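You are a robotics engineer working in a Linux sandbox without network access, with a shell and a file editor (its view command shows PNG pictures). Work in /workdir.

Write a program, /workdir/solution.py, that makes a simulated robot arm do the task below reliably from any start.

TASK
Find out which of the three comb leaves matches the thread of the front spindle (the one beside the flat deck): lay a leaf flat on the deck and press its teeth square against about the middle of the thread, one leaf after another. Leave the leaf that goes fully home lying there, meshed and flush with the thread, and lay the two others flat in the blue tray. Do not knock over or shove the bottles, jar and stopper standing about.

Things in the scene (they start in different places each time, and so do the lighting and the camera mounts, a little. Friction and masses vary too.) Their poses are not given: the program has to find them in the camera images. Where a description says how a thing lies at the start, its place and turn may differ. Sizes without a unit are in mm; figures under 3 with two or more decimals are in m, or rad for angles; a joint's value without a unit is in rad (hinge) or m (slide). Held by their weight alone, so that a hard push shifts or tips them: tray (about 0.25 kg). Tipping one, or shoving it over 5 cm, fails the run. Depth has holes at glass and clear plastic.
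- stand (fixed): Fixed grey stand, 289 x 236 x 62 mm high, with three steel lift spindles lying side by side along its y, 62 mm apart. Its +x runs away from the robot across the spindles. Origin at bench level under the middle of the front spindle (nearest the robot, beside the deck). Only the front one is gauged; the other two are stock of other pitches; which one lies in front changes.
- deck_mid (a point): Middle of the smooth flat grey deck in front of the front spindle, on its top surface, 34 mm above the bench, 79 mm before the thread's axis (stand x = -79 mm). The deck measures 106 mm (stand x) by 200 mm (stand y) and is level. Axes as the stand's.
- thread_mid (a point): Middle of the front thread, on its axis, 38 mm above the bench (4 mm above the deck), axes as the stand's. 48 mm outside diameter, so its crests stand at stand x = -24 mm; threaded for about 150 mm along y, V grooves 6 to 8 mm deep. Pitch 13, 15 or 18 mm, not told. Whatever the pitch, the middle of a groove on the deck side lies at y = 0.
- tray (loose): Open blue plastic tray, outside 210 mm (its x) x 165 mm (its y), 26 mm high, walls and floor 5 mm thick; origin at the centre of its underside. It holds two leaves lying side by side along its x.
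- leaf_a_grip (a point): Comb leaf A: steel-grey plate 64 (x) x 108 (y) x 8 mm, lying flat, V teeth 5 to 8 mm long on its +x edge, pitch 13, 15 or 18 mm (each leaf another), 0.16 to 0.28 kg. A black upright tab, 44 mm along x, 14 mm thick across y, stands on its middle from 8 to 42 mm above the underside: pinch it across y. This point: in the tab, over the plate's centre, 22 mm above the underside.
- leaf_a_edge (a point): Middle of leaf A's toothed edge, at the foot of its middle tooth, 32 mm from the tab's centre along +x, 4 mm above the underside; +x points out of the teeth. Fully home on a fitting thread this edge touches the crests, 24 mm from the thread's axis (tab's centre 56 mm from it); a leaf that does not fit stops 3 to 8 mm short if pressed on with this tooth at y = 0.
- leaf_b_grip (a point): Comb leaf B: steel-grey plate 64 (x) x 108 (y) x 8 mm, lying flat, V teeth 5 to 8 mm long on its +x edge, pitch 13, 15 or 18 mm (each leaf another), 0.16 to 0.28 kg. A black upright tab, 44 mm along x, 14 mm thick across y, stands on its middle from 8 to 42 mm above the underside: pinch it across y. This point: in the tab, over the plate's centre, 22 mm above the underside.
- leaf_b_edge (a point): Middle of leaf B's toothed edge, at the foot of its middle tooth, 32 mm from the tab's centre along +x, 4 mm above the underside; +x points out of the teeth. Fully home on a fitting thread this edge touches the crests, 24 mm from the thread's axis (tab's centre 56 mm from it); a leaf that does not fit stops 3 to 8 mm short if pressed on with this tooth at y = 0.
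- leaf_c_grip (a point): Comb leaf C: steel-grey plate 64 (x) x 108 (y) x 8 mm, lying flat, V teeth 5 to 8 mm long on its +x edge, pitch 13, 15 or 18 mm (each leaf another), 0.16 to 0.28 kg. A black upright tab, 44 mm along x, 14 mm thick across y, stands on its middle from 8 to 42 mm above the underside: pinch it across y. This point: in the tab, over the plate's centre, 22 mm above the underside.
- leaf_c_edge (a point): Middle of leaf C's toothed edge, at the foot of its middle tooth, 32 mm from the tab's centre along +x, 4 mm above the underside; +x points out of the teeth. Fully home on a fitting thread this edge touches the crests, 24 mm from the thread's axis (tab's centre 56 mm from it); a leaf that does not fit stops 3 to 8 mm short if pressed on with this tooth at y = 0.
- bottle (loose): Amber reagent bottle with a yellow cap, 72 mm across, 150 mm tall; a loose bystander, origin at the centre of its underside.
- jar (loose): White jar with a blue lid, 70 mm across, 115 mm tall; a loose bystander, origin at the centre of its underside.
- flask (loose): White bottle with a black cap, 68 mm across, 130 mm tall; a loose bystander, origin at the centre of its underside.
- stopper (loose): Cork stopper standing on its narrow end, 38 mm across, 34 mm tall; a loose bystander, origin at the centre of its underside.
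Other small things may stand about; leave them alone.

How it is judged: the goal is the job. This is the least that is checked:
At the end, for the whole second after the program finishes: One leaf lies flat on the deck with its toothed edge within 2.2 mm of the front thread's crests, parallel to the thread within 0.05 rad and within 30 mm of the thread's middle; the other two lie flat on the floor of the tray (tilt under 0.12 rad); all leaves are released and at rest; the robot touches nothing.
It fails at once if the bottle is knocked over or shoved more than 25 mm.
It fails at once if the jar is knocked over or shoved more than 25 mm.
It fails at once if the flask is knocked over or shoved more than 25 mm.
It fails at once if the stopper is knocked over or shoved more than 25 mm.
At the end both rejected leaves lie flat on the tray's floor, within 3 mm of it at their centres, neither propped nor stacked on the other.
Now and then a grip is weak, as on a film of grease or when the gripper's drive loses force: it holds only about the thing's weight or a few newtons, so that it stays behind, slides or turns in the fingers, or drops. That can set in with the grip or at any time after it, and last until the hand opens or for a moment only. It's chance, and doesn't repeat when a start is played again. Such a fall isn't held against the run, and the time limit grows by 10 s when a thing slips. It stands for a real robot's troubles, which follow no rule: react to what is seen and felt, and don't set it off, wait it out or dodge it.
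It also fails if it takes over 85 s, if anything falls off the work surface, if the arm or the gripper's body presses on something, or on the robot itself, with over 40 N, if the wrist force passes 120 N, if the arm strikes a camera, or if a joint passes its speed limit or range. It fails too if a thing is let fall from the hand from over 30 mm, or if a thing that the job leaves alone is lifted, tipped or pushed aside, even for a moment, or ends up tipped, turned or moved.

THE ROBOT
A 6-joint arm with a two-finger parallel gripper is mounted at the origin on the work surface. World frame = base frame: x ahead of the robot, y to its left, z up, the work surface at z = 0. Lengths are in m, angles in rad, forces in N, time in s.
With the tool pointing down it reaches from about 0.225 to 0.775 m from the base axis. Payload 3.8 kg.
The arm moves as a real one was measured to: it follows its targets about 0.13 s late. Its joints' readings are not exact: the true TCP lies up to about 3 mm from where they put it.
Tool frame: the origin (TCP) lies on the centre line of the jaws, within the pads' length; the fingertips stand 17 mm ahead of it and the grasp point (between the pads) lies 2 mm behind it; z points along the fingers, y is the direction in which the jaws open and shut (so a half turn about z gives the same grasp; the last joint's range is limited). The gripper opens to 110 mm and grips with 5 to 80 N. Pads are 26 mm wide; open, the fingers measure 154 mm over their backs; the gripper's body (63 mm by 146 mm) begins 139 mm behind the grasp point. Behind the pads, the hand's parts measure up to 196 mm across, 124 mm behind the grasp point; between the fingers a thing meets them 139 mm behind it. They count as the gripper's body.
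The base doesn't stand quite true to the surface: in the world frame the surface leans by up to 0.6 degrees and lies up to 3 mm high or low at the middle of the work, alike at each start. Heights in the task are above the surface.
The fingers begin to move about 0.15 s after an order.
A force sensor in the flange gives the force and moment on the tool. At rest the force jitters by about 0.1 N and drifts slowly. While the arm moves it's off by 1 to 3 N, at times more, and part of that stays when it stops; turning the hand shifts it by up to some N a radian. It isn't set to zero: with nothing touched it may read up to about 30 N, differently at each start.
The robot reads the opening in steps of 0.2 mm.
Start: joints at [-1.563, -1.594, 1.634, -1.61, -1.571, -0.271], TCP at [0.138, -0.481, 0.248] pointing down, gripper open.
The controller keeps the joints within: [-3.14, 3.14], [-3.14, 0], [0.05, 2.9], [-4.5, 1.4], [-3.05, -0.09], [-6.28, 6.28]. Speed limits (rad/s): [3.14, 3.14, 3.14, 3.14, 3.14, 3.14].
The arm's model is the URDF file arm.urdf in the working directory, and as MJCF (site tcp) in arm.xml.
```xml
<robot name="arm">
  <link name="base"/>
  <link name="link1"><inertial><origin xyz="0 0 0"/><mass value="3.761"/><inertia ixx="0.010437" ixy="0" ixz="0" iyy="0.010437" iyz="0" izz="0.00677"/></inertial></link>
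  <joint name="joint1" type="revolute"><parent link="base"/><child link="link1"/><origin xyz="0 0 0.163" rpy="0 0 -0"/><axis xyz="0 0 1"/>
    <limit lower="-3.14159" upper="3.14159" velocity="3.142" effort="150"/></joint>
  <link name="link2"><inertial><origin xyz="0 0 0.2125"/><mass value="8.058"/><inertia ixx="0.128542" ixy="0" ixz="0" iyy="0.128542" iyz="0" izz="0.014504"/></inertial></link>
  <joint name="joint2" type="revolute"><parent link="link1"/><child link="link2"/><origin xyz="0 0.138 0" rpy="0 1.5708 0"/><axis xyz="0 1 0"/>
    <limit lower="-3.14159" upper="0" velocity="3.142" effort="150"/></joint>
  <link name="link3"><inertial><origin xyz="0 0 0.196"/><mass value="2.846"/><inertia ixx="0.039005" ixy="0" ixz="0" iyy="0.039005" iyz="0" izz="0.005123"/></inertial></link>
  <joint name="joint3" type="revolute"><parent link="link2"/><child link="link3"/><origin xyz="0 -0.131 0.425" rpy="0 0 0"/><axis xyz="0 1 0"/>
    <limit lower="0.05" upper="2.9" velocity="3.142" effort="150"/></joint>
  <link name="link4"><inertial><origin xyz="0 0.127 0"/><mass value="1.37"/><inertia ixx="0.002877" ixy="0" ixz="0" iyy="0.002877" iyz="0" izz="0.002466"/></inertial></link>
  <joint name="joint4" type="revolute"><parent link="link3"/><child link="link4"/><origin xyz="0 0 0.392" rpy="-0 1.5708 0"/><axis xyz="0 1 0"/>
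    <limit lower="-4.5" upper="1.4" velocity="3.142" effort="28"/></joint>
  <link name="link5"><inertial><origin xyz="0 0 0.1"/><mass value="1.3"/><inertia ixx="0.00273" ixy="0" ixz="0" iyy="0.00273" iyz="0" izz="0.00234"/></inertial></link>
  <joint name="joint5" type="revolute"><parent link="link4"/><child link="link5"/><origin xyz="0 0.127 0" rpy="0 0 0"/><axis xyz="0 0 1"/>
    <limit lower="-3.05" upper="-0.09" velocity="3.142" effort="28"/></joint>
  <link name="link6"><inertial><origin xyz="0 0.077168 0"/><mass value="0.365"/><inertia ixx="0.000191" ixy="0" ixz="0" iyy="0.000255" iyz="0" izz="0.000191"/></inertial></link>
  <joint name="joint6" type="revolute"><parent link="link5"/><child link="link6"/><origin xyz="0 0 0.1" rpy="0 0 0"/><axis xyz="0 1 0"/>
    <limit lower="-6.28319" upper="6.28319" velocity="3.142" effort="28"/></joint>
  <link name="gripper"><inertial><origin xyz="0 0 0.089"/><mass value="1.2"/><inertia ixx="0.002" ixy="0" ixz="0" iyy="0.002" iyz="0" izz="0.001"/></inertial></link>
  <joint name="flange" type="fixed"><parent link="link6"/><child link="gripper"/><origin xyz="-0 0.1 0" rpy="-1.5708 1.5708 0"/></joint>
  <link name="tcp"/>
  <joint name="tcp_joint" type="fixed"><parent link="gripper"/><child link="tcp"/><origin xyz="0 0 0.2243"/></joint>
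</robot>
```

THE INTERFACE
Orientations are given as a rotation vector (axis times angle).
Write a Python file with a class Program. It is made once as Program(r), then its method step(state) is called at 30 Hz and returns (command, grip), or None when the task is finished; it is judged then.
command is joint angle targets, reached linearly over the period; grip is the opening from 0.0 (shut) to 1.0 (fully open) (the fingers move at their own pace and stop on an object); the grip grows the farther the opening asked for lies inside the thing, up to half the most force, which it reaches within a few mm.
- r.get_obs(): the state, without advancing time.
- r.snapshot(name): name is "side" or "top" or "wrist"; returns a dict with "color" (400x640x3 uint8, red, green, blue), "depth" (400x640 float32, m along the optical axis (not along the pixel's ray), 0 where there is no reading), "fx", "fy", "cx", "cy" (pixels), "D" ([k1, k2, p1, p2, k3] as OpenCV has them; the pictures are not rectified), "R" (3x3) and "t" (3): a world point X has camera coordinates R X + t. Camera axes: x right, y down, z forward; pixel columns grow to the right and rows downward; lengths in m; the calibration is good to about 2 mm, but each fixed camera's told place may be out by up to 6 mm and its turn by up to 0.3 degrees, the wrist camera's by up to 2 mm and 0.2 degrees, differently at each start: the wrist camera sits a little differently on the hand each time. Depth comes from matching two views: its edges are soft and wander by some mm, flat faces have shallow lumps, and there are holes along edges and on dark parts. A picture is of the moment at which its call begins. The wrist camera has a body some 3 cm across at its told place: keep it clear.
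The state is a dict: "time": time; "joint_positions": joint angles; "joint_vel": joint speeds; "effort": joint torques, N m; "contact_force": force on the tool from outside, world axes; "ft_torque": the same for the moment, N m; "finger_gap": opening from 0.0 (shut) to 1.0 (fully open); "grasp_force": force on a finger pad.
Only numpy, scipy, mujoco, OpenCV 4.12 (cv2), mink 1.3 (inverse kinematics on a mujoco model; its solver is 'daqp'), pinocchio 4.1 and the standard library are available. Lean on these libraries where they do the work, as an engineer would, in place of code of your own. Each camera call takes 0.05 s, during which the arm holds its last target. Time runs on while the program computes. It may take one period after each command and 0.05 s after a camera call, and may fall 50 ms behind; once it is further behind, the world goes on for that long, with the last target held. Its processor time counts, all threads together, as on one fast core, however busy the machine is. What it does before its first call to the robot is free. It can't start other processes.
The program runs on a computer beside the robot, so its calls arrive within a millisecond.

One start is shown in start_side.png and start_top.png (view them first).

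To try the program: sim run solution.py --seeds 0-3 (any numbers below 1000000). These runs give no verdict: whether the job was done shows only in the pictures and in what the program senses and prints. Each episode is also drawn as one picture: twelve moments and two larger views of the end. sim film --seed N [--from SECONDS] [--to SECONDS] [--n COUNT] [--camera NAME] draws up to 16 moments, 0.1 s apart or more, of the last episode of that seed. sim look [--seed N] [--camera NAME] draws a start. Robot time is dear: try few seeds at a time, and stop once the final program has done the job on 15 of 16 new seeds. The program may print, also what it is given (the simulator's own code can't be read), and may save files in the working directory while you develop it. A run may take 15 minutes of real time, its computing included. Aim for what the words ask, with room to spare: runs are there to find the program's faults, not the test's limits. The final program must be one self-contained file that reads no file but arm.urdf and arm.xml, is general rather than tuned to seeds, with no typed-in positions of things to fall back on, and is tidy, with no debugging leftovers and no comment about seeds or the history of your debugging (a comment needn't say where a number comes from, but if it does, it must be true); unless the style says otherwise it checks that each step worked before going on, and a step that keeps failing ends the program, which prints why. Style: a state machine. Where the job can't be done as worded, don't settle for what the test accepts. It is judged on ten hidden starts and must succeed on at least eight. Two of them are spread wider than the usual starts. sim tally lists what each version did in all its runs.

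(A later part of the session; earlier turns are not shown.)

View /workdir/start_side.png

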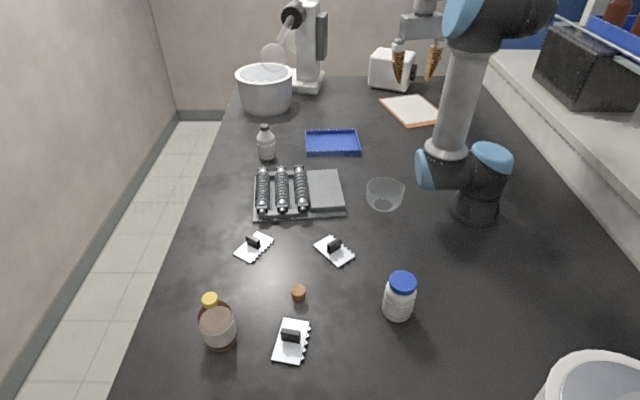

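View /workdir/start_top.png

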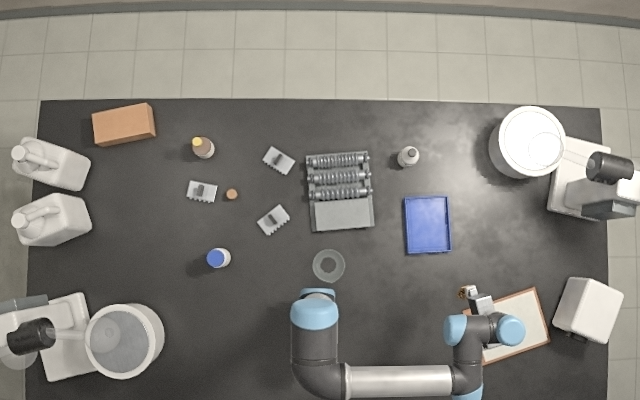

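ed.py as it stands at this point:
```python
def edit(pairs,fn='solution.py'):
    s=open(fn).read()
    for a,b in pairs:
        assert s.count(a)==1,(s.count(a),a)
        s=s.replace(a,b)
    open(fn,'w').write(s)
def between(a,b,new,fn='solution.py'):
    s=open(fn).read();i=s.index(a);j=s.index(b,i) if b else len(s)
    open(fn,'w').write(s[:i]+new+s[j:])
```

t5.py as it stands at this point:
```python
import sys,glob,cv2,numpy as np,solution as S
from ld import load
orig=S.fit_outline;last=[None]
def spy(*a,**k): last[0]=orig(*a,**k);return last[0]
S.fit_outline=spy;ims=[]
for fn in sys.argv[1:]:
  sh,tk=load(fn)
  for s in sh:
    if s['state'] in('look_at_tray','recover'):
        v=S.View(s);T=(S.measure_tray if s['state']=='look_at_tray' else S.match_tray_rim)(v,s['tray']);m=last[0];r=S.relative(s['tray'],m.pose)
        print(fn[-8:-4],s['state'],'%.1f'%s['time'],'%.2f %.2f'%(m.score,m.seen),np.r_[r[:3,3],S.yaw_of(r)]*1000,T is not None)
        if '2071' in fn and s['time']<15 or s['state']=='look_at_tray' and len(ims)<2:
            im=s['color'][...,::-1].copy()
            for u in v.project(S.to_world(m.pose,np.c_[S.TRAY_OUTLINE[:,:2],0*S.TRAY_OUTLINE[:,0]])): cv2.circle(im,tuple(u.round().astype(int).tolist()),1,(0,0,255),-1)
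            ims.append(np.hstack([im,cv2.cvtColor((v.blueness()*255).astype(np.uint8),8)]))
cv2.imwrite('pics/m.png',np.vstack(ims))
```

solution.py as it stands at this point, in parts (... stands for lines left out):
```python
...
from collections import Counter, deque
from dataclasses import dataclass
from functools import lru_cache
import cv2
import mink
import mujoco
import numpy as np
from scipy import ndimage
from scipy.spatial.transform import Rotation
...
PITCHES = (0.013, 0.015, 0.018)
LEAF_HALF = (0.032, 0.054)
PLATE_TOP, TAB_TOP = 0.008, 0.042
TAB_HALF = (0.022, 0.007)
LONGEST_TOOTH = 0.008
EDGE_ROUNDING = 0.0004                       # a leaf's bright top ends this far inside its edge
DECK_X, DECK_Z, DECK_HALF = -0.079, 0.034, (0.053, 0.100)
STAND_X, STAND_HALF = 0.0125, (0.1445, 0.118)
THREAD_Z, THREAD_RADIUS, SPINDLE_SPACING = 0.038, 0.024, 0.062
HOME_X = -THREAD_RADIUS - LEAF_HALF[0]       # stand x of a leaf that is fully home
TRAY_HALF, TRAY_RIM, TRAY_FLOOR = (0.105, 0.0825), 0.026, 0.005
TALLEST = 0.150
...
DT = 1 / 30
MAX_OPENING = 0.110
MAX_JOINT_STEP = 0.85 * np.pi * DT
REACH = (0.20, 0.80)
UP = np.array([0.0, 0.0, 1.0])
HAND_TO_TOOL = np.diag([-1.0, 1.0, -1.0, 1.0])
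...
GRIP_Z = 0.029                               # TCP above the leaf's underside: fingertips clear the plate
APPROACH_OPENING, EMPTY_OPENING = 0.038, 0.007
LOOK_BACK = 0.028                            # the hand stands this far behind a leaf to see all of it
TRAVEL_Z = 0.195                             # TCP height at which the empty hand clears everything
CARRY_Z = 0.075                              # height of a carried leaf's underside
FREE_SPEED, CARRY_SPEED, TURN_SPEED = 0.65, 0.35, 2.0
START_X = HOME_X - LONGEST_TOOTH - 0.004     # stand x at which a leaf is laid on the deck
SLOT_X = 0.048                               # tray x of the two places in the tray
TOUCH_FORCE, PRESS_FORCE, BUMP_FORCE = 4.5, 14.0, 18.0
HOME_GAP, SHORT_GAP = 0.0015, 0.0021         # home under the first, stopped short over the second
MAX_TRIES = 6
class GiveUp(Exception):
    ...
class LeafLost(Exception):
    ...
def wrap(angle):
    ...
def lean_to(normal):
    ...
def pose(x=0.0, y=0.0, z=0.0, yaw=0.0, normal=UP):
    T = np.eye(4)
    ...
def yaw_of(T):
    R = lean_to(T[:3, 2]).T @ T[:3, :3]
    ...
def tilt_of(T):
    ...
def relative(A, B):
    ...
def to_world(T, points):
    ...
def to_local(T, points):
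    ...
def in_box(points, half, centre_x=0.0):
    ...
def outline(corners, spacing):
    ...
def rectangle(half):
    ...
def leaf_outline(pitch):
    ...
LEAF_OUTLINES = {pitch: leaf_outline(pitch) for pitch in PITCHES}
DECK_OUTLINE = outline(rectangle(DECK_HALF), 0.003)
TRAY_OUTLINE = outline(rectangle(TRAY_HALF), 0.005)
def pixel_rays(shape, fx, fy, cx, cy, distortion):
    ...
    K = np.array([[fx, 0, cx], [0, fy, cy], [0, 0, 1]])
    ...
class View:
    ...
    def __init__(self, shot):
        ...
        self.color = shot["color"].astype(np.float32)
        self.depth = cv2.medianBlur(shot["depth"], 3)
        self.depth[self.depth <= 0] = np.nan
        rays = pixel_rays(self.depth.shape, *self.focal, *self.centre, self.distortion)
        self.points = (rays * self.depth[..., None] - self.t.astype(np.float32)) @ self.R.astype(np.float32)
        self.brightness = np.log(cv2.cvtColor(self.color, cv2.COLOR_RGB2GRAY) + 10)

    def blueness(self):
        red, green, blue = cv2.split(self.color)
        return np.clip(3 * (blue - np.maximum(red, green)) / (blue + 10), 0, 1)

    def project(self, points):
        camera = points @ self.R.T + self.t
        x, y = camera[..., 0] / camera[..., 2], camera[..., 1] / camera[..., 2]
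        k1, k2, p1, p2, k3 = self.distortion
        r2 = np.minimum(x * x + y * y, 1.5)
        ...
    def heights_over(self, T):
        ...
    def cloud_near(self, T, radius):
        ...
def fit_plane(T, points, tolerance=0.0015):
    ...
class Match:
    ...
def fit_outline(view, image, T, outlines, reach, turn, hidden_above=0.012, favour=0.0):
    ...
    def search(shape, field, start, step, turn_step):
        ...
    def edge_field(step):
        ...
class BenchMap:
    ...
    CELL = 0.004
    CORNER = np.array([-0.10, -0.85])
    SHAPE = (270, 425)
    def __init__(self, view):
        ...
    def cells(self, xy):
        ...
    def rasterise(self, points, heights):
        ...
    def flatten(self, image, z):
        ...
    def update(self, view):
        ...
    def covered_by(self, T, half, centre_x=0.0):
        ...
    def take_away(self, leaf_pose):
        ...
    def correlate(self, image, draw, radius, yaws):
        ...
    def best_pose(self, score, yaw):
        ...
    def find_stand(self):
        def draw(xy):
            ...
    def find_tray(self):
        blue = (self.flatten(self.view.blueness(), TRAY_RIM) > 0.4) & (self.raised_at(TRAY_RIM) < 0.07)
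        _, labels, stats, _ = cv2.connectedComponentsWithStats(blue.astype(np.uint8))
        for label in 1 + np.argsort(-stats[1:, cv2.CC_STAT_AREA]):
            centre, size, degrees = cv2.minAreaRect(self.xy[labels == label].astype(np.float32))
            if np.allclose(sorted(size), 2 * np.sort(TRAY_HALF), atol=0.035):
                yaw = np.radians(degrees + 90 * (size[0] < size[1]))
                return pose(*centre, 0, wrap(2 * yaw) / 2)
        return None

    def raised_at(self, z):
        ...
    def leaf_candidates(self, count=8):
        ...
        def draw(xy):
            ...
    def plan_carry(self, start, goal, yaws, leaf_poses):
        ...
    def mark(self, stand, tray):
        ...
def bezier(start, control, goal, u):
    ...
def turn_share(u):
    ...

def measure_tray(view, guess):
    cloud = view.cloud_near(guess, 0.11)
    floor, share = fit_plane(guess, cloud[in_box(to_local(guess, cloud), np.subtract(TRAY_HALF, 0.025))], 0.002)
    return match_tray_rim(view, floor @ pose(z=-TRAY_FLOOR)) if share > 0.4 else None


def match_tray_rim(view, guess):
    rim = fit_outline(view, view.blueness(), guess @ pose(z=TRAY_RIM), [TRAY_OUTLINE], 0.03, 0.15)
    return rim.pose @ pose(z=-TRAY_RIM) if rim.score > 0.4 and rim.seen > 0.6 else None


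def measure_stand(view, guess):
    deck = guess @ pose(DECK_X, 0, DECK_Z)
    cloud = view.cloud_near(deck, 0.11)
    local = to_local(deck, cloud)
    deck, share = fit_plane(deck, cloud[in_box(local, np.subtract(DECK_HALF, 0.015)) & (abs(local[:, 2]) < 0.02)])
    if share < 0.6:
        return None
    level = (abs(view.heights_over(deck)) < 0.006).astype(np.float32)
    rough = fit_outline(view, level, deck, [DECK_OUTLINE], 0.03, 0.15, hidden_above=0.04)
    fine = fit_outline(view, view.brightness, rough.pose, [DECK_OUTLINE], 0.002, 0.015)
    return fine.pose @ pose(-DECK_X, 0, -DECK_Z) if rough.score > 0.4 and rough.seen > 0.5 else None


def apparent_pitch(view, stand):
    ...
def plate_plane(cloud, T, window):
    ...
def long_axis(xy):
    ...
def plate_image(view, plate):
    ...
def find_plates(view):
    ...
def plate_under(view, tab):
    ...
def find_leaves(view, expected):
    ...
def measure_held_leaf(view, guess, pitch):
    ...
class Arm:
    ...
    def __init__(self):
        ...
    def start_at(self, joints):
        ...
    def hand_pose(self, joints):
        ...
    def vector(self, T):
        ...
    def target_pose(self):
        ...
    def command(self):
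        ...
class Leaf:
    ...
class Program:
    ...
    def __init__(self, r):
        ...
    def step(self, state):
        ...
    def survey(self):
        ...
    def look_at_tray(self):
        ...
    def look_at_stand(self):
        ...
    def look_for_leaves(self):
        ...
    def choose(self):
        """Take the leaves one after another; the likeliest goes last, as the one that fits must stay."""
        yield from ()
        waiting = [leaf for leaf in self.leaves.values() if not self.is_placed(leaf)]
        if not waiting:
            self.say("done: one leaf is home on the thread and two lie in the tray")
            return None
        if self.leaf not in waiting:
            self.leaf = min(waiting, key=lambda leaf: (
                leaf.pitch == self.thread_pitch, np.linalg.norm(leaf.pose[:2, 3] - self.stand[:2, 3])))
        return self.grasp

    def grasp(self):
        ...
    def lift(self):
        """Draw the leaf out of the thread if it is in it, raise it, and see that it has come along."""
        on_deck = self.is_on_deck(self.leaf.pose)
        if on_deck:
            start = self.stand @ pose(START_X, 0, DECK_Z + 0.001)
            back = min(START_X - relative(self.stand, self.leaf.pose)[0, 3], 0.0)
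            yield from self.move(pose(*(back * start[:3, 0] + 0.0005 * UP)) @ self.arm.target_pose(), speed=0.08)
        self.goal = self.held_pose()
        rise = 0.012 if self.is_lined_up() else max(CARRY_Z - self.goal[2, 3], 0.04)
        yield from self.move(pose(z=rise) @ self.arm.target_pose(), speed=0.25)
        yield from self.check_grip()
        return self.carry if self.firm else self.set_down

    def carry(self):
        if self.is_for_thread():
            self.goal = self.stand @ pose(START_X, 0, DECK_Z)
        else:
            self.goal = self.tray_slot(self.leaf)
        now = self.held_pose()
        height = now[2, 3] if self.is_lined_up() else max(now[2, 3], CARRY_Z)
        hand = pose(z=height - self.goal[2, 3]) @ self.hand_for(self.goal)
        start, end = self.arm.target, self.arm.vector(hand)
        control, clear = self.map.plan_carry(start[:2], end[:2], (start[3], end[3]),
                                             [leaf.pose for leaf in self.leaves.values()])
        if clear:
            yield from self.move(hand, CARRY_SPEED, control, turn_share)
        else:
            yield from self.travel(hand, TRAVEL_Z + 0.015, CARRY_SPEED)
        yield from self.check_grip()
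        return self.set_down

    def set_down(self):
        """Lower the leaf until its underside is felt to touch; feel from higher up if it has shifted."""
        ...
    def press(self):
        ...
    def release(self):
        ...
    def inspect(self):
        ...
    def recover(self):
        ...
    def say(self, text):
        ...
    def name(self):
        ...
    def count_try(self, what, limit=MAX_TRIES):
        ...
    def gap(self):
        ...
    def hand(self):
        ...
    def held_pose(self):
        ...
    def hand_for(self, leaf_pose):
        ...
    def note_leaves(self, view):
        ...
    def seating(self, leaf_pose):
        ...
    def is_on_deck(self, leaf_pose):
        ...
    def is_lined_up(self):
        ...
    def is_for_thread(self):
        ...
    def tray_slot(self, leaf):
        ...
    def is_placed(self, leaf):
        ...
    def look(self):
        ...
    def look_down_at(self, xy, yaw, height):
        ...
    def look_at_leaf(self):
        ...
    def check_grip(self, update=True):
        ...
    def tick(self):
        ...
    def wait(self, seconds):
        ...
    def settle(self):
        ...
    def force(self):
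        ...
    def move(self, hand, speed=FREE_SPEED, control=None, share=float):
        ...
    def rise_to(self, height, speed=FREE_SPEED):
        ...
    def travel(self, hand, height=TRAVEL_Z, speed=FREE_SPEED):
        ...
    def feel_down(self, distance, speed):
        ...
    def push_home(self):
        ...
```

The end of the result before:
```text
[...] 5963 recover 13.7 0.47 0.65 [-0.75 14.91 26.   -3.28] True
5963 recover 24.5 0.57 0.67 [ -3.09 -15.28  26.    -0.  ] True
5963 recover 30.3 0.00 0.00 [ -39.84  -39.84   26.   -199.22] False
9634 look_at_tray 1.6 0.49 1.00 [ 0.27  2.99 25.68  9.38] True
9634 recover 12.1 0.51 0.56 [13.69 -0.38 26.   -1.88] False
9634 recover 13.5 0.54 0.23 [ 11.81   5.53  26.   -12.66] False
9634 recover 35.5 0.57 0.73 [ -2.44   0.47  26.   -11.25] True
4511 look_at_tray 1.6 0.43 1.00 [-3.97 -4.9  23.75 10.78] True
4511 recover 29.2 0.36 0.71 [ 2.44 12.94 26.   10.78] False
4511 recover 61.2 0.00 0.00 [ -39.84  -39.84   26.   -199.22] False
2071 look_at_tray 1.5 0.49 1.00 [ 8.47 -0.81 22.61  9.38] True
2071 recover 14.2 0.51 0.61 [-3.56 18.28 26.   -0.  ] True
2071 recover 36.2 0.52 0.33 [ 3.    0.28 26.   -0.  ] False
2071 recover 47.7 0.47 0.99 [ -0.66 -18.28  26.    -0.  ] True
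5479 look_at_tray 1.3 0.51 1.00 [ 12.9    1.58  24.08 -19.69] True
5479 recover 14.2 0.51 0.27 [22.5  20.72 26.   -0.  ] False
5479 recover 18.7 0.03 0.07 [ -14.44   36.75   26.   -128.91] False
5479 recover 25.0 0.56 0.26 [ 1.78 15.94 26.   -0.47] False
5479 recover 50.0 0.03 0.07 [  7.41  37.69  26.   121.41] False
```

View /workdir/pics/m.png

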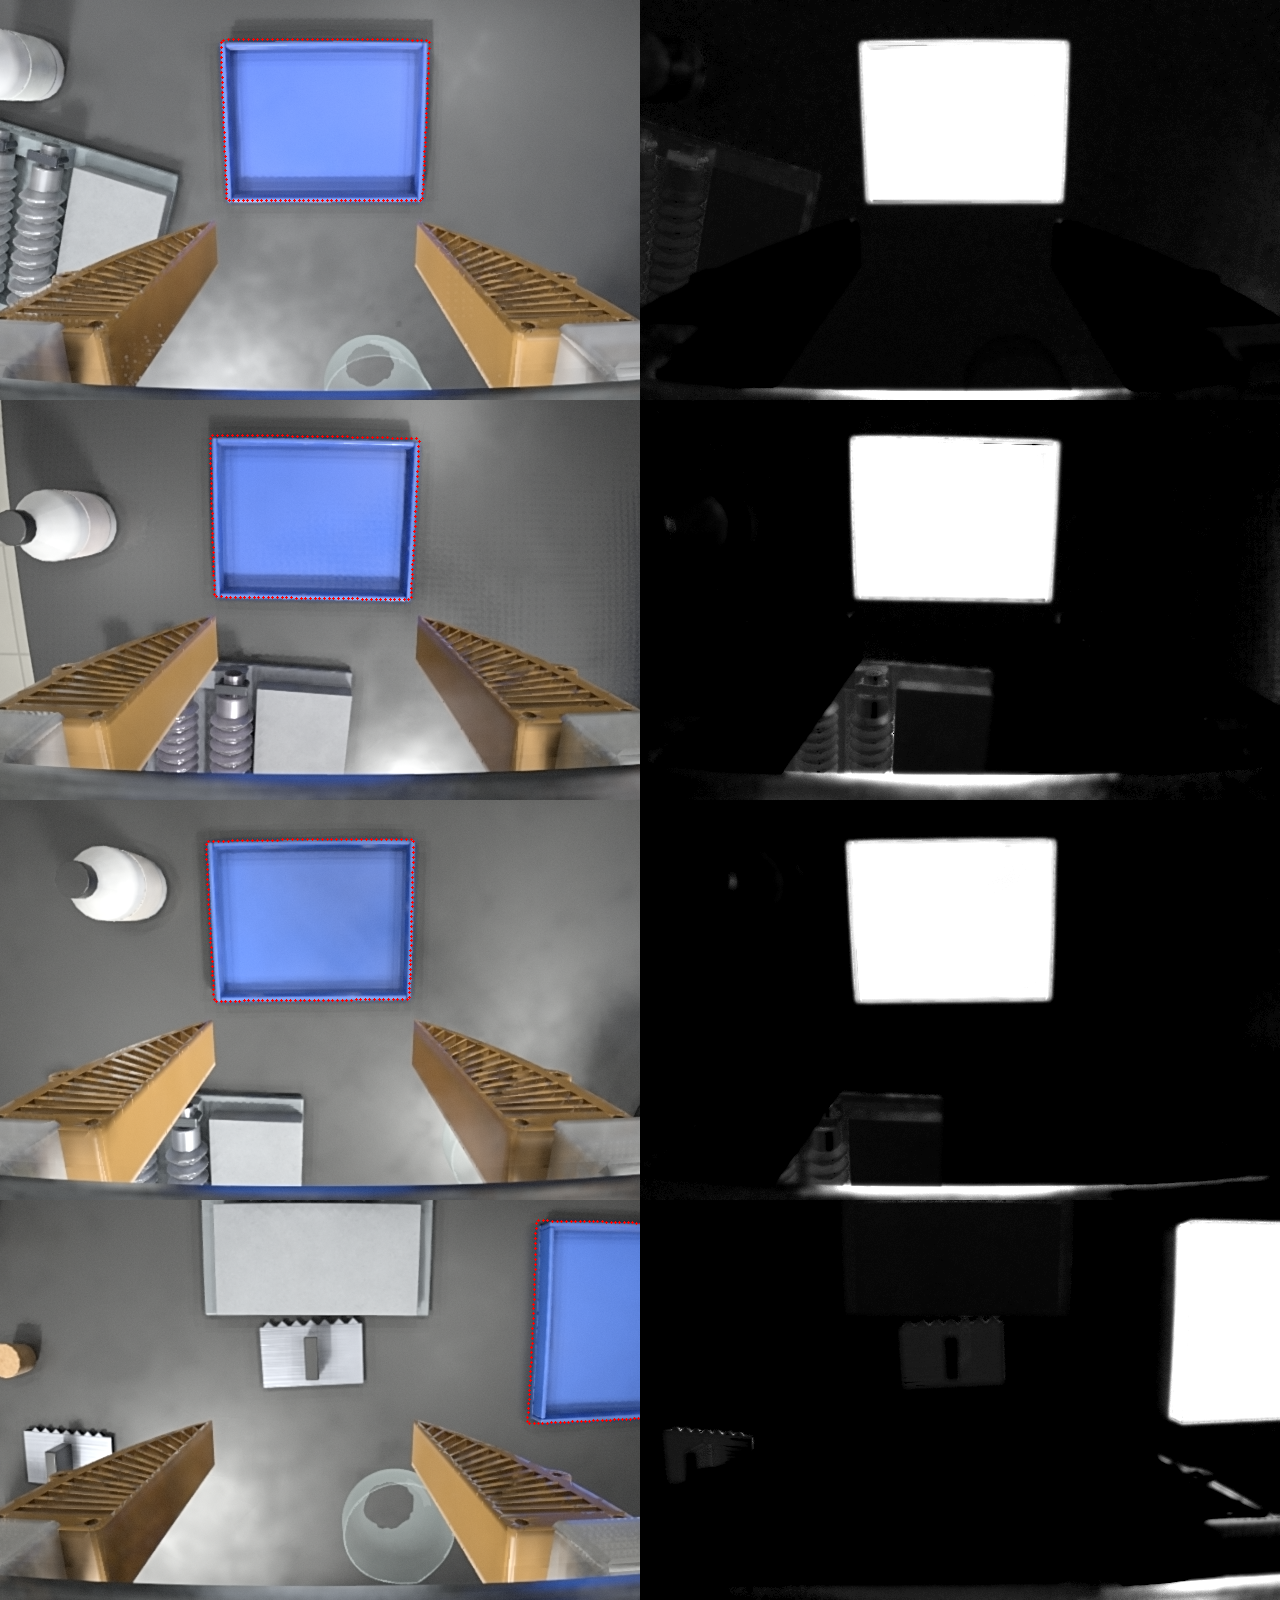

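```bash
cd /workdir; cat > e6.py <<'E'
from ed import *
between("def match_tray_rim(","def measure_stand(",'''def match_tray_rim(view, guess):
    """The tray from its blue outline, which is its rim only when seen from overhead."""
    if not in_box(to_local(guess, -view.R.T @ view.t), np.add(TRAY_HALF, 0.02)):
        return None
    rim = fit_outline(view, view.blue(), guess @ pose(z=TRAY_RIM), [TRAY_OUTLINE], 0.03, 0.15)
    return rim.pose @ pose(z=-TRAY_RIM) if rim.score > 0.3 and rim.seen > 0.7 else None


''')
edit([
("""    def blueness(self):
        red, green, blue = cv2.split(self.color)
        return np.clip(3 * (blue - np.maximum(red, green)) / (blue + 10), 0, 1)
""","""    def blue(self):
        red, green, blue = cv2.split(self.color)
        return (blue - np.maximum(red, green) > 0.18 * (blue + 10)).astype(np.float32)
"""),
("self.view.blueness(), TRAY_RIM) > 0.4","self.view.blue(), TRAY_RIM) > 0.5"),
("rough.score > 0.4","rough.score > 0.3"),
("        yield from ()\n","        yield\n"),
("""        yield from self.check_grip()
        return self.set_down

""","""        yield from self.check_grip()
        if not self.firm and self.is_for_thread():
            self.goal = self.stand @ pose(DECK_X, 0, DECK_Z)
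        return self.set_down

"""),
])
E
python3 e6.py; sed -i 's/v.blueness()/v.blue()/; s/T=(S.measure_tray/last[0]=None;T=(S.measure_tray/; s/m=last\[0\];r=/m=last[0]\n        if m is None: continue\n        r=/' t5.py; python3 t5.py data/r_*.pkl; awk 'length>120{print FILENAME":"FNR}' solution.py; cat solution.py | sed -n '150,1100p'
```

```text
5875 look_at_tray 1.5 0.54 1.00 [-5.9   0.45 24.05  3.28] True
2429 look_at_tray 1.7 0.59 1.00 [  5.02  -1.75  25.   -16.87] True
0252 look_at_tray 1.6 0.42 1.00 [  5.91   5.91  22.73 -10.31] True
5103 look_at_tray 1.6 0.43 1.00 [13.88  1.49 22.93 15.  ] True
5963 look_at_tray 1.4 0.59 1.00 [ 2.63  2.05 26.13  9.84] True
5963 recover 24.5 0.67 0.67 [ -3.   -15.56  26.    -0.  ] False
9634 look_at_tray 1.6 0.50 1.00 [ 2.24  3.37 25.68  3.28] True
9634 recover 35.5 0.59 0.73 [ -2.34   0.75  26.   -11.25] True
4511 look_at_tray 1.6 0.38 1.00 [-6.69 -1.15 23.74 18.28] True
2071 look_at_tray 1.5 0.56 1.00 [ 7.07 -0.16 22.61  9.38] True
2071 recover 47.7 0.52 1.00 [ -2.34 -16.78  26.     2.34] True
5479 look_at_tray 1.3 0.42 1.00 [  9.8    1.21  24.09 -30.  ] True
solution.py:400
solution.py:500
def pixel_rays(shape, fx, fy, cx, cy, distortion):
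    pixels = np.indices(shape, np.float32)[::-1].reshape(2, -1).T.copy()
    K = np.array([[fx, 0, cx], [0, fy, cy], [0, 0, 1]])
    xy = cv2.undistortPoints(pixels[:, None], K, np.array(distortion)).reshape(*shape, 2)
    return np.dstack([xy, np.ones(shape, np.float32)])


class View:
    """One snapshot, with a world point for each pixel (NaN in the holes)."""

    def __init__(self, shot):
        self.R, self.t = np.array(shot["R"]), np.array(shot["t"])
        self.focal, self.centre = (shot["fx"], shot["fy"]), (shot["cx"], shot["cy"])
        self.distortion = tuple(shot["D"])
        self.color = shot["color"].astype(np.float32)
        self.depth = cv2.medianBlur(shot["depth"], 3)
        self.depth[self.depth <= 0] = np.nan
        rays = pixel_rays(self.depth.shape, *self.focal, *self.centre, self.distortion)
        self.points = (rays * self.depth[..., None] - self.t.astype(np.float32)) @ self.R.astype(np.float32)
        self.brightness = np.log(cv2.cvtColor(self.color, cv2.COLOR_RGB2GRAY) + 10)

    def blue(self):
        red, green, blue = cv2.split(self.color)
        return (blue - np.maximum(red, green) > 0.18 * (blue + 10)).astype(np.float32)

    def project(self, points):
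        camera = points @ self.R.T + self.t
        x, y = camera[..., 0] / camera[..., 2], camera[..., 1] / camera[..., 2]
        k1, k2, p1, p2, k3 = self.distortion
        r2 = np.minimum(x * x + y * y, 1.5)
        radial = 1 + r2 * (k1 + r2 * (k2 + r2 * k3))
        u = x * radial + 2 * p1 * x * y + p2 * (r2 + 2 * x * x)
        v = y * radial + 2 * p2 * x * y + p1 * (r2 + 2 * y * y)
        return np.stack([u * self.focal[0] + self.centre[0], v * self.focal[1] + self.centre[1]], -1).astype(np.float32)

    def heights_over(self, T):
        return self.points @ T[:3, 2].astype(np.float32) - np.float32(T[:3, 2] @ T[:3, 3])

    def cloud_near(self, T, radius):
        """World points of the pixels round the image of T's origin."""
        u, v = self.project(T[:3, 3]).astype(int)
        size = int(1.3 * radius * self.focal[0] / (self.R @ T[:3, 3] + self.t)[2])
        cloud = self.points[max(v - size, 0):max(v + size, 0), max(u - size, 0):max(u + size, 0)].reshape(-1, 3)
        return cloud[np.isfinite(cloud[:, 2])]


def fit_plane(T, points, tolerance=0.0015):
    """T laid on the plane that most of the points are on, and the share of them that are."""
    if len(points) < 150:
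        return T, 0.0
    local = to_local(T, points[::1 + len(points) // 1500])
    A, z = np.c_[local[:, :2], np.ones(len(local))], local[:, 2]
    trios = np.random.default_rng(0).integers(len(z), size=(60, 3))
    guesses = (np.linalg.pinv(A[trios]) @ z[trios][..., None])[..., 0]
    plane = guesses[(abs(guesses @ A.T - z) < tolerance).sum(1).argmax()]
    for _ in range(3):
        on = abs(A @ plane - z) < tolerance
        plane = np.linalg.lstsq(A[on], z[on], rcond=None)[0]
    normal = np.array([-plane[0], -plane[1], 1.0])
    return T @ pose(z=plane[2], normal=normal / np.linalg.norm(normal)), on.mean()


@dataclass
class Match:
    pose: np.ndarray
    score: float        # mean edge strength along the visible outline, at most 1
    seen: float         # share of the outline that is visible
    index: int          # which outline matched
    margin: float       # its lead over the next best


def fit_outline(view, image, T, outlines, reach, turn, hidden_above=0.012, favour=0.0):
    """Slide and turn outlines in T's xy plane until one encloses a bright patch of `image`.

    The search covers `reach` each way and `turn` either way, on ever finer grids. Whatever stands
    more than `hidden_above` over the plane hides the outline and is ignored. `favour` is each
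    outline's head start.
    """
    cell = max(0.0004, reach / 25)
    extent = np.max([abs(o[:, :2]).max(0) for o in outlines], axis=0)
    half = ((extent + 1.4 * (reach + turn * extent[::-1]) + 0.002) / cell).astype(int)
    xs, ys = np.meshgrid(*[np.arange(-h, h + 1) * cell for h in half], indexing="ij")
    pixels = view.project(to_world(T, np.dstack([xs, ys, 0 * xs])))
    flat = cv2.remap(image, pixels, None, cv2.INTER_LINEAR, borderMode=cv2.BORDER_REPLICATE)
    hidden = cv2.dilate((view.heights_over(T) > hidden_above).astype(np.uint8), np.ones((9, 9)))
    visible = 1 - cv2.remap(hidden, pixels, None, cv2.INTER_NEAREST, borderValue=1).astype(np.float32)

    def search(shape, field, start, step, turn_step):
        offsets = np.arange(-5, 6)
        yaw = start[2] + offsets * turn_step
        c, s = np.cos(yaw)[:, None], np.sin(yaw)[:, None]
        x, y, nx, ny = shape.T
        shift = np.stack(np.meshgrid(offsets, offsets), -1).reshape(-1, 1, 1, 2) * step + start[:2]
        rows = ((c * x - s * y + shift[..., 0]) / cell + half[0]).astype(np.float32)
        cols = ((s * x + c * y + shift[..., 1]) / cell + half[1]).astype(np.float32)
        sampled = cv2.remap(field, cols.reshape(-1, len(x)), rows.reshape(-1, len(x)), cv2.INTER_LINEAR)
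        gx, gy, seen = np.moveaxis(sampled.reshape(*rows.shape, 3), -1, 0)
        edge = -gx * (c * nx - s * ny).astype(np.float32) - gy * (s * nx + c * ny).astype(np.float32)
        strength = (np.maximum(edge, -0.4 * edge) / (1 + abs(edge)) * seen).sum(-1)
        i, j = np.unravel_index(strength.argmax(), strength.shape)
        return np.array([*shift[i, 0, 0], yaw[j]]), strength[i, j] / max(seen[i, j].sum(), 1), seen[i, j].mean()

    def edge_field(step):
        blur = max(0.6 * step, 0.0004)
        smooth = cv2.GaussianBlur(flat, (0, 0), blur / cell)
        gain = 10 * np.hypot(blur, 0.0006) / cell
        return np.dstack([gain * g for g in np.gradient(smooth)] + [visible]).astype(np.float32)

    step, turn_step = reach / 5, turn / 5
    field = edge_field(step)
    found = [search(shape, field, np.zeros(3), step, turn_step) for shape in outlines]
    ranking = np.array([score for _, score, _ in found]) + favour
    index = int(ranking.argmax())
    margin = ranking[index] - np.delete(ranking, index).max(initial=0)
    best, score, seen = found[index]
    while step > 0.0002:
        step, turn_step = step / 4, turn_step / 4
        best, score, seen = search(outlines[index], edge_field(step), best, step, turn_step)
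    return Match(T @ pose(best[0], best[1], 0, best[2]), score, seen, index, margin)


# ---------------------------------------------------------------- the bench from above

class BenchMap:
    """Heights over the bench on a grid, and the rough places of things, from the top camera."""

    CELL = 0.004
    CORNER = np.array([-0.10, -0.85])
    SHAPE = (270, 425)

    def __init__(self, view):
        self.xy = np.moveaxis(np.indices(self.SHAPE), 0, -1) * self.CELL + self.CORNER
        radius = np.linalg.norm(self.xy, axis=-1)
        self.in_reach = (radius > REACH[0]) & (radius < REACH[1]) & (self.xy[..., 0] > 0.15)
        self.view = view
        cloud = view.points[np.isfinite(view.depth)]
        near = (np.linalg.norm(cloud[:, :2], axis=1) < REACH[1]) & (abs(cloud[:, 2]) < 0.03)
        self.bench, _ = fit_plane(pose(), cloud[near], tolerance=0.008)
        self.raised = view.heights_over(self.bench)

        # Glass shows only as holes. Tall things are drawn oversize until the wrist camera has seen them.
        holes = (self.flatten(np.isnan(view.depth), 0) > 0.5).astype(np.uint8)
        self.glass = cv2.morphologyEx(holes, cv2.MORPH_OPEN, np.ones((3, 3))) > 0
        below_arm = np.where(self.raised < 0.22, self.raised, np.nan)
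        heights = cv2.medianBlur(np.nan_to_num(self.rasterise(view.points, below_arm)), 3)
        heights[self.glass] = TALLEST
        self.heights = np.maximum(heights, cv2.dilate(heights * (heights > CARRY_Z), np.ones((7, 7))))
        self.landing = self.sturdy = np.zeros(self.SHAPE, bool)

    def cells(self, xy):
        index = np.round((xy - self.CORNER) / self.CELL).astype(int)
        return tuple(np.clip(index[..., k], 0, self.SHAPE[k] - 1) for k in (0, 1))

    def rasterise(self, points, heights):
        keep = np.isfinite(heights)
        grid = np.full(self.SHAPE, np.nan, np.float32)
        np.fmax.at(grid, self.cells(points[keep][:, :2]), heights[keep])
        return grid

    def flatten(self, image, z):
        """The top camera's image as it falls on the plane `z` above the bench."""
        points = to_world(self.bench, np.dstack([self.xy, np.full(self.SHAPE, z)]))
        return cv2.remap(image.astype(np.float32), self.view.project(points), None, cv2.INTER_LINEAR)

    def update(self, view):
        """Take over the heights that the wrist camera sees past the empty hand."""
        z = view.points[..., 2]
        hand = cv2.dilate((z > TALLEST + 0.015).astype(np.uint8), np.ones((21, 21))) > 0
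        seen = self.rasterise(view.points[::2, ::2], np.where(hand, np.nan, z)[::2, ::2])
        self.heights = np.where(np.isnan(seen) | self.glass, self.heights, seen)

    def covered_by(self, T, half, centre_x=0.0):
        return in_box(to_local(T, np.dstack([self.xy, np.full(self.SHAPE, T[2, 3])])), half, centre_x)

    def take_away(self, leaf_pose):
        self.heights[self.covered_by(leaf_pose, np.add(LEAF_HALF, 0.004))] = 0

    def correlate(self, image, draw, radius, yaws):
        """Each cell's best correlation with the pattern draw(local xy), and the yaw it is had at."""
        count = int(radius / self.CELL)
        xy = (np.moveaxis(np.indices((2 * count + 1,) * 2), 0, -1) - count) * self.CELL
        padded = cv2.copyMakeBorder(image, *[count] * 4, cv2.BORDER_REPLICATE)
        scores = np.array([
            cv2.matchTemplate(padded, draw(xy @ pose(yaw=yaw)[:2, :2]).astype(np.float32), cv2.TM_CCOEFF_NORMED)
            for yaw in yaws])
        return scores.max(0) * self.in_reach, yaws[scores.argmax(0)]

    def best_pose(self, score, yaw):
        cell = np.unravel_index(score.argmax(), self.SHAPE)
        return pose(*self.xy[cell], 0, yaw[cell])

    def find_stand(self):
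        def draw(xy):
            heights = 0.014 * in_box(xy, STAND_HALF, STAND_X)
            heights[in_box(xy, DECK_HALF, DECK_X)] = DECK_Z
            for k in range(3):
                heights[in_box(xy, (0.020, STAND_HALF[1]), k * SPINDLE_SPACING)] = 0.055
            return heights * 100

        heights = np.clip(np.nan_to_num(self.raised), -0.01, 0.065)
        heights[self.raised > 0.085] = 0
        score, yaw = self.correlate(100 * self.flatten(heights, DECK_Z), draw, 0.18, np.arange(-0.9, 0.91, 0.06))
        return self.best_pose(score, yaw) if score.max() > 0.6 else None

    def find_tray(self):
        blue = (self.flatten(self.view.blue(), TRAY_RIM) > 0.5) & (self.raised_at(TRAY_RIM) < 0.07)
        _, labels, stats, _ = cv2.connectedComponentsWithStats(blue.astype(np.uint8))
        for label in 1 + np.argsort(-stats[1:, cv2.CC_STAT_AREA]):
            centre, size, degrees = cv2.minAreaRect(self.xy[labels == label].astype(np.float32))
            if np.allclose(sorted(size), 2 * np.sort(TRAY_HALF), atol=0.035):
                yaw = np.radians(degrees + 90 * (size[0] < size[1]))
                return pose(*centre, 0, wrap(2 * yaw) / 2)
        return None

    def raised_at(self, z):
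        return self.flatten(np.nan_to_num(self.raised), z)

    def leaf_candidates(self, count=8):
        """Places that look like a bright plate with a dark, raised tab, the likeliest first."""
        def draw(xy):
            return 1.0 * in_box(xy, (LEAF_HALF[0] + 0.002, LEAF_HALF[1])) - in_box(xy, (0.024, 0.010))

        score, _ = self.correlate(self.flatten(self.view.brightness, PLATE_TOP), draw, 0.065,
                                  np.arange(0, np.pi, np.pi / 16))
        raised = cv2.GaussianBlur(self.raised_at(TAB_TOP / 2), (0, 0), 2)
        score = (score + 10 * np.clip(raised, 0, 0.02)) * self.in_reach * (raised < 0.085)
        places = []
        for _ in range(count):
            places.append(self.xy[np.unravel_index(score.argmax(), self.SHAPE)])
            score[np.linalg.norm(self.xy - places[-1], axis=-1) < 0.06] = 0
        return places

    def plan_carry(self, start, goal, yaws, leaf_poses):
        """A curve from start to goal for a leaf at carrying height: (control point, clear of tall things).

        It keeps away from tall things, and where it can it does not pass over low ones either,
        least of all bystanders, since a leaf that slips would land on them.
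        """
        heights = cv2.medianBlur(self.heights, 3) - self.bench[2, 3]
        low = heights > np.where(self.landing, TAB_TOP, 0.022)
        sturdy = np.any([self.sturdy] + [self.covered_by(T, LEAF_HALF) for T in leaf_poses], axis=0)
        distances = [ndimage.distance_transform_edt(~things) * self.CELL
                     for things in (heights > CARRY_Z - 0.003, low & ~sturdy, low)]

        offsets = np.linspace(-0.28, 0.28, 15)
        controls = (start + goal) / 2 + np.stack(np.meshgrid(offsets, offsets), -1).reshape(-1, 1, 2)
        u = np.linspace(0, 1, 30)[:, None]
        paths = bezier(start, controls, goal, u)
        rim = outline(rectangle((LEAF_HALF[0] + LONGEST_TOOTH, LEAF_HALF[1])), 0.015)[:, :2]
        rim = np.vstack([rim, rectangle((LEAF_HALF[0] + LONGEST_TOOTH, LEAF_HALF[1])), [0, 0]])
        turned = np.array([rim @ pose(yaw=yaw)[:2, :2].T for yaw in yaws[0] + (yaws[1] - yaws[0]) * turn_share(u[:, 0])])
        cells = self.cells(paths[:, :, None] + turned)
        tall, bystander, low = [distance[cells].min(-1) for distance in distances]
        radius = np.linalg.norm(paths, axis=-1)
        needed = np.minimum(0.025, np.minimum(tall[:, :1] + 0.05 * u.T, tall[:, -1:] + 0.05 * (1 - u.T)) - self.CELL)
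        clear = (tall >= needed).all(1) & (radius > min(0.25, radius[0, 0], radius[0, -1]) - 0.001).all(1)
        clear &= (radius < REACH[1]).all(1)
        steps = np.linalg.norm(np.gradient(paths, axis=1), axis=-1)
        risk = 15 * np.clip(1 - bystander / 0.05, 0, 1) ** 2 + 3 * np.clip(1 - low / 0.025, 0, 1)
        cost = (steps * (1 + risk)).sum(1)
        best = np.argmin(cost + 100 * ~clear)
        return controls[best, 0], clear[best]

    def mark(self, stand, tray):
        """Enter the measured stand and tray. Depth holes on them are not glass."""
< truncated lines 280-578 >
...ng the {self.name()} {'home on the thread' if self.is_for_thread() else 'into the tray'}")
        self.opening = APPROACH_OPENING
        if leaf.pitch not in (yield from self.look_at_leaf()):
            return self.recover
        if tilt_of(leaf.pose) < 0.05:
            leaf.pose = pose(*leaf.pose[:3, 3], yaw_of(leaf.pose), self.stand[:3, 2])
        self.in_hand = pose(z=-GRIP_Z)
        hand = leaf.pose @ pose(z=GRIP_Z)
        yield from self.move(hand @ pose(z=0.06), speed=0.4)
        reached = yield from self.move(hand, speed=0.2)
        if not reached:
            self.say(f"bumped into something on the way to the {self.name()}")
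            return self.release
        yield from self.settle()
        self.opening = 0.0
        yield from self.wait(0.5)
        if not EMPTY_OPENING < self.gap() < 2 * TAB_HALF[1] + 0.004:
            self.say(f"missed the tab of the {self.name()}")
            return self.release
        self.holding = True
        self.map.take_away(leaf.pose)
        return self.lift

    def lift(self):
        """Draw the leaf out of the thread if it is in it, raise it, and see that it has come along."""
        on_deck = self.is_on_deck(self.leaf.pose)
        if on_deck:
            start = self.stand @ pose(START_X, 0, DECK_Z + 0.001)
            back = min(START_X - relative(self.stand, self.leaf.pose)[0, 3], 0.0)
            yield from self.move(pose(*(back * start[:3, 0] + 0.0005 * UP)) @ self.arm.target_pose(), speed=0.08)
        self.goal = self.held_pose()
        rise = 0.012 if self.is_lined_up() else max(CARRY_Z - self.goal[2, 3], 0.04)
        yield from self.move(pose(z=rise) @ self.arm.target_pose(), speed=0.25)
        yield from self.check_grip()
        return self.carry if self.firm else self.set_down

    def carry(self):
        if self.is_for_thread():
            self.goal = self.stand @ pose(START_X, 0, DECK_Z)
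        else:
            self.goal = self.tray_slot(self.leaf)
        now = self.held_pose()
        height = now[2, 3] if self.is_lined_up() else max(now[2, 3], CARRY_Z)
        hand = pose(z=height - self.goal[2, 3]) @ self.hand_for(self.goal)
        start, end = self.arm.target, self.arm.vector(hand)
        control, clear = self.map.plan_carry(start[:2], end[:2], (start[3], end[3]),
                                             [leaf.pose for leaf in self.leaves.values()])
        if clear:
            yield from self.move(hand, CARRY_SPEED, control, turn_share)
        else:
            yield from self.travel(hand, TRAVEL_Z + 0.015, CARRY_SPEED)
        yield from self.check_grip()
        if not self.firm and self.is_for_thread():
            self.goal = self.stand @ pose(DECK_X, 0, DECK_Z)
        return self.set_down

    def set_down(self):
        """Lower the leaf until its underside is felt to touch; feel from higher up if it has shifted."""
        above = 0.004 if self.firm else min(0.03, self.held_pose()[2, 3] - self.goal[2, 3])
        yield from self.move(pose(z=above) @ self.hand_for(self.goal), speed=0.2)
        yield from self.settle()
        touched = yield from self.feel_down(above + 0.010, 0.008 if self.firm else 0.02)
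        self.leaf.pose = self.held_pose()
        if not touched:
            self.say(f"felt nothing under the {self.name()}")
        return self.press if touched and self.firm and self.is_for_thread() else self.release

    def press(self):
        """Press the teeth against the thread and look how far in they went.

        A leaf is tried afresh if the press was not firm and square, or if it is the last one left.
        """
        leaf = self.leaf
        pressed = yield from self.push_home()
        yield from self.check_grip(update=False)
        if not self.firm:
            return self.release
        gap, along, skew = self.seating(leaf.pose)
        self.say(f"{self.name()}: {1000 * gap:.1f} mm from the crests")
        if abs(skew) > 0.03 or abs(along) > 0.003:
            return self.release
        if gap < (SHORT_GAP if pressed else HOME_GAP):
            leaf.fits = True
        elif pressed and any(other.fits is None for other in self.leaves.values() if other is not leaf):
            leaf.fits = False
            return self.lift
        return self.release

    def release(self):
        self.holding = False
        self.opening = APPROACH_OPENING
        yield from self.wait(0.4)
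        if self.gap() < 2 * TAB_HALF[1] + 0.008:
            self.count_try("opening the fingers")
            return self.release
        yield from self.move(self.arm.target_pose() @ pose(z=0.05), speed=0.3)
        return self.inspect

    def inspect(self):
        """See how the released leaf lies."""
        leaf = self.leaf
        hand = self.arm.target
        yield from self.move(pose(*hand[:2], TRAVEL_Z, hand[3]) @ pose(x=-LOOK_BACK))
        if leaf.pitch not in self.note_leaves((yield from self.look())):
            return self.recover
        if leaf.fits:
            gap, along, skew = self.seating(leaf.pose)
            leaf.seated = self.is_on_deck(leaf.pose) and gap < HOME_GAP and abs(along) < 0.02 and abs(skew) < 0.03
            self.say(f"{self.name()} let go: {1000 * gap:.1f} mm from the crests, skew {skew:.3f} rad")
        return self.choose

    def recover(self):
        """Look for a leaf that is not where it was thought to be."""
        self.count_try(f"finding the {self.name()} again")
        if self.holding:
            self.say(f"the {self.name()} slipped out of the fingers")
            self.holding = False
            self.leaf.pose = self.hand() @ self.in_hand
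        self.opening = APPROACH_OPENING
        yield from self.rise_to(TRAVEL_Z)
        self.opening = MAX_OPENING
        for turn, height in ((0.0, 0.25), (1.2, 0.28), (1.2, 0.22)):
            yaw = self.arm.target[3]
            view = yield from self.look_down_at(self.leaf.pose[:2, 3], yaw - np.copysign(turn, yaw), height)
            tray = match_tray_rim(view, self.tray)
            self.tray = self.tray if tray is None else tray
            if self.leaf.pitch in self.note_leaves(view):
                return self.choose
        raise GiveUp(f"the {self.name()} is not to be seen with its tab up")

    # ---- what is known

    def say(self, text):
        print(f"[{self.obs['time']:5.1f} s] {text}")

    def name(self):
        return f"{1000 * self.leaf.pitch:.0f} mm leaf"

    def count_try(self, what, limit=MAX_TRIES):
        self.tries[what] += 1
        if self.tries[what] > limit:
            raise GiveUp(f"{what} failed {limit} times")
        return self.tries[what]

    def gap(self):
        return self.obs["finger_gap"] * MAX_OPENING

    def hand(self):
        return self.arm.hand_pose(self.obs["joint_positions"])

    def held_pose(self):
        return self.arm.target_pose() @ self.in_hand

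    def hand_for(self, leaf_pose):
        return leaf_pose @ np.linalg.inv(self.in_hand)

    def note_leaves(self, view):
        """Record the leaves in a view and return their pitches."""
        found = find_leaves(view, {pitch: leaf.pose for pitch, leaf in self.leaves.items()})
        for pitch, seen in found.items():
            self.leaves.setdefault(pitch, Leaf(pitch, seen)).pose = seen
        return set(found)

    def seating(self, leaf_pose):
        """A leaf's gap to the crests, its place along the thread and its skew."""
        T = relative(self.stand, leaf_pose)
        x, y, _ = to_world(T, np.array([LEAF_HALF[0], 0, PLATE_TOP / 2]))
        return -THREAD_RADIUS - x, y, yaw_of(T)

    def is_on_deck(self, leaf_pose):
        T = relative(self.stand, leaf_pose)
        return in_box(T[:3, 3], DECK_HALF, DECK_X) and abs(T[2, 3] - DECK_Z) < 0.005 and tilt_of(T) < 0.06

    def is_lined_up(self):
        """Whether the leaf in work is to be pressed and was picked up facing the thread on the deck."""
        return self.is_for_thread() and self.is_on_deck(self.leaf.pose) and abs(self.seating(self.leaf.pose)[2]) < 0.06

    def is_for_thread(self):
        """Whether the leaf in work belongs on the deck rather than in the tray."""
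        if self.leaf.fits is None:
            return not any(leaf.fits for leaf in self.leaves.values())
        return self.leaf.fits

    def tray_slot(self, leaf):
        """The leaf's place in the tray. The end away from the deck is filled first."""
        if leaf.slot is None:
            taken = [other.slot for other in self.leaves.values() if other.slot]
            deck = to_local(self.tray, to_world(self.stand, np.array([START_X, 0, 0])))
            leaf.slot = -taken[0] if taken else -np.copysign(SLOT_X, deck[0])
        return self.tray @ pose(leaf.slot - LONGEST_TOOTH / 2, 0, TRAY_FLOOR)

    def is_placed(self, leaf):
        if leaf.fits:
            return leaf.seated
        if leaf.slot is None:
            return False
        error = relative(self.tray_slot(leaf), leaf.pose)
        return ((abs(error[:3, 3]) < (0.010, 0.018, 0.004)).all()
                and abs(yaw_of(error)) < 0.12 and tilt_of(error) < 0.05)

    # ---- looking

    def look(self):
        yield from self.settle()
        view = View(self.r.snapshot("wrist"))
        if not self.holding and self.arm.target[2] > TRAVEL_Z - 0.01:
            self.map.update(view)
        return view

    def look_down_at(self, xy, yaw, height):
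        """A wrist picture with the place `xy` in the part of it that the fingers leave free."""
        hand = pose(*xy, height, yaw) @ pose(x=-0.06)
        radius = np.linalg.norm(hand[:2, 3])
        hand[:2, 3] *= np.clip(radius, 0.26, 0.74) / radius
        yield from self.travel(hand)
        return (yield from self.look())

    def look_at_leaf(self):
        """Look at the leaf in work with the hand turned as for grasping it; returns the pitches seen."""
        tab = self.leaf.pose @ pose(z=TAB_TOP)
        yield from self.travel(pose(*tab[:2, 3], TRAVEL_Z, yaw_of(tab)) @ pose(x=-LOOK_BACK))
        return self.note_leaves((yield from self.look()))

    def check_grip(self, update=True):
        """Measure the leaf in the fingers; `firm` tells whether it still sits there properly."""
        view = yield from self.look()
        hand = self.hand()
        seen = measure_held_leaf(view, hand @ self.in_hand, self.leaf.pitch)
        self.firm = False
        if seen is not None:
            in_hand = relative(hand, seen)
            offset = in_hand[:3, 3] + GRIP_Z * UP
            self.firm = tilt_of(in_hand) < 0.06 and (abs(offset) < (0.008, 0.006, 0.006)).all()
        if not self.firm:
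            self.say(f"the {self.name()} has shifted in the fingers")
        elif update:
            front = to_world(in_hand, np.array([LEAF_HALF[0], 0, PLATE_TOP]))
            self.in_hand = pose(*front, yaw_of(in_hand)) @ pose(-LEAF_HALF[0], 0, -PLATE_TOP)
        else:
            self.leaf.pose = seen

    # ---- moving

    def tick(self):
        yield
        if self.holding and self.gap() < EMPTY_OPENING:
            raise LeafLost

    def wait(self, seconds):
        for _ in range(round(seconds / DT)):
            yield from self.tick()

    def settle(self):
        yield from self.wait(0.15)
        for _ in range(12):
            if abs(self.obs["joint_vel"]).max() < 0.006:
                break
            yield from self.tick()

    def force(self):
        return np.mean(self.forces, axis=0)

    def move(self, hand, speed=FREE_SPEED, control=None, share=float):
        """Move the hand smoothly, straight or curving towards `control`; False if it met something."""
        start, end = self.arm.target.copy(), self.arm.vector(hand)
        if control is None:
            control = (start[:2] + end[:2]) / 2
        curve = bezier(start[:2], control, end[:2], np.linspace(0, 1, 20)[:, None])
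        length = np.hypot(np.linalg.norm(np.diff(curve, axis=0), axis=1).sum(), end[2] - start[2])
        turn = max(abs(end[3] - start[3]) * (share(0.55) - share(0.45)) / 0.1, 2 * np.linalg.norm(end[4:] - start[4:]))
        seconds = max(np.pi / 2 * max(length / speed, turn / TURN_SPEED), 1.6 * np.sqrt(length), 0.7 * np.sqrt(turn))
        count = int(np.ceil(seconds / DT))
        rest = self.force()
        for i in range(1, count + 1):
            u = (1 - np.cos(np.pi * i / count)) / 2
            self.arm.target = start + (end - start) * u
            self.arm.target[:2] = bezier(start[:2], control, end[:2], u)
            self.arm.target[3] = start[3] + (end[3] - start[3]) * share(u)
            yield from self.tick()
            if (self.obs["contact_force"] - rest)[2] > BUMP_FORCE and end[2] < start[2] - 0.002:
                self.arm.target = self.arm.vector(self.hand())
                return False
        return True

    def rise_to(self, height, speed=FREE_SPEED):
        if self.arm.target[2] < height - 0.005:
            yield from self.move(pose(z=height - self.arm.target[2]) @ self.arm.target_pose(), speed)

    def travel(self, hand, height=TRAVEL_Z, speed=FREE_SPEED):
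        """Up, across over everything and round the base, and down."""
        yield from self.rise_to(height, speed)
        here = self.arm.target_pose()
        middle = (here[:2, 3] + hand[:2, 3]) / 2
        wanted = min(0.35, np.linalg.norm(here[:2, 3]), np.linalg.norm(hand[:2, 3]))
        control = middle * max(1, 2 * wanted / np.linalg.norm(middle) - 1)
        yield from self.move(pose(z=max(height - hand[2, 3], 0)) @ hand, speed, control)
        if hand[2, 3] < height - 0.005:
            yield from self.move(hand, speed)

    def feel_down(self, distance, speed):
        """Creep down until something is felt, and stop where it was first touched."""
        rest = self.force()
        for _ in range(int(distance / speed / DT)):
            self.arm.target[2] -= speed * DT
            yield from self.tick()
            if (self.obs["contact_force"] - rest)[2] > TOUCH_FORCE:
                self.arm.target[2] = self.hand()[2, 3]
                yield from self.settle()
                return True
        return False

    def push_home(self):
        """Push the leaf at the thread, giving way sideways so that its teeth find the grooves.

        Returns whether the thread pushed back firmly.
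        """
        rest = self.force()
        start, shift, firm_ticks = self.arm.target[:3].copy(), np.zeros(3), 0
        for _ in range(round(5 / DT)):
            force = (self.obs["contact_force"] - rest) @ self.stand[:3, :3]
            firm_ticks += -force[0] > 0.7 * PRESS_FORCE
            if firm_ticks * DT > 0.3 or shift[0] > HOME_X - START_X + 0.005:
                break
            shift[0] += 0.0005 * (PRESS_FORCE + force[0]) * DT
            shift[1] = np.clip(shift[1] + 0.0004 * force[1] * DT * (abs(force[1]) > 1), -0.0015, 0.0015)
            self.arm.target[:3] = start + self.stand[:3, :3] @ shift
            yield from self.tick()
        return -force[0] > 0.7 * PRESS_FORCE
```

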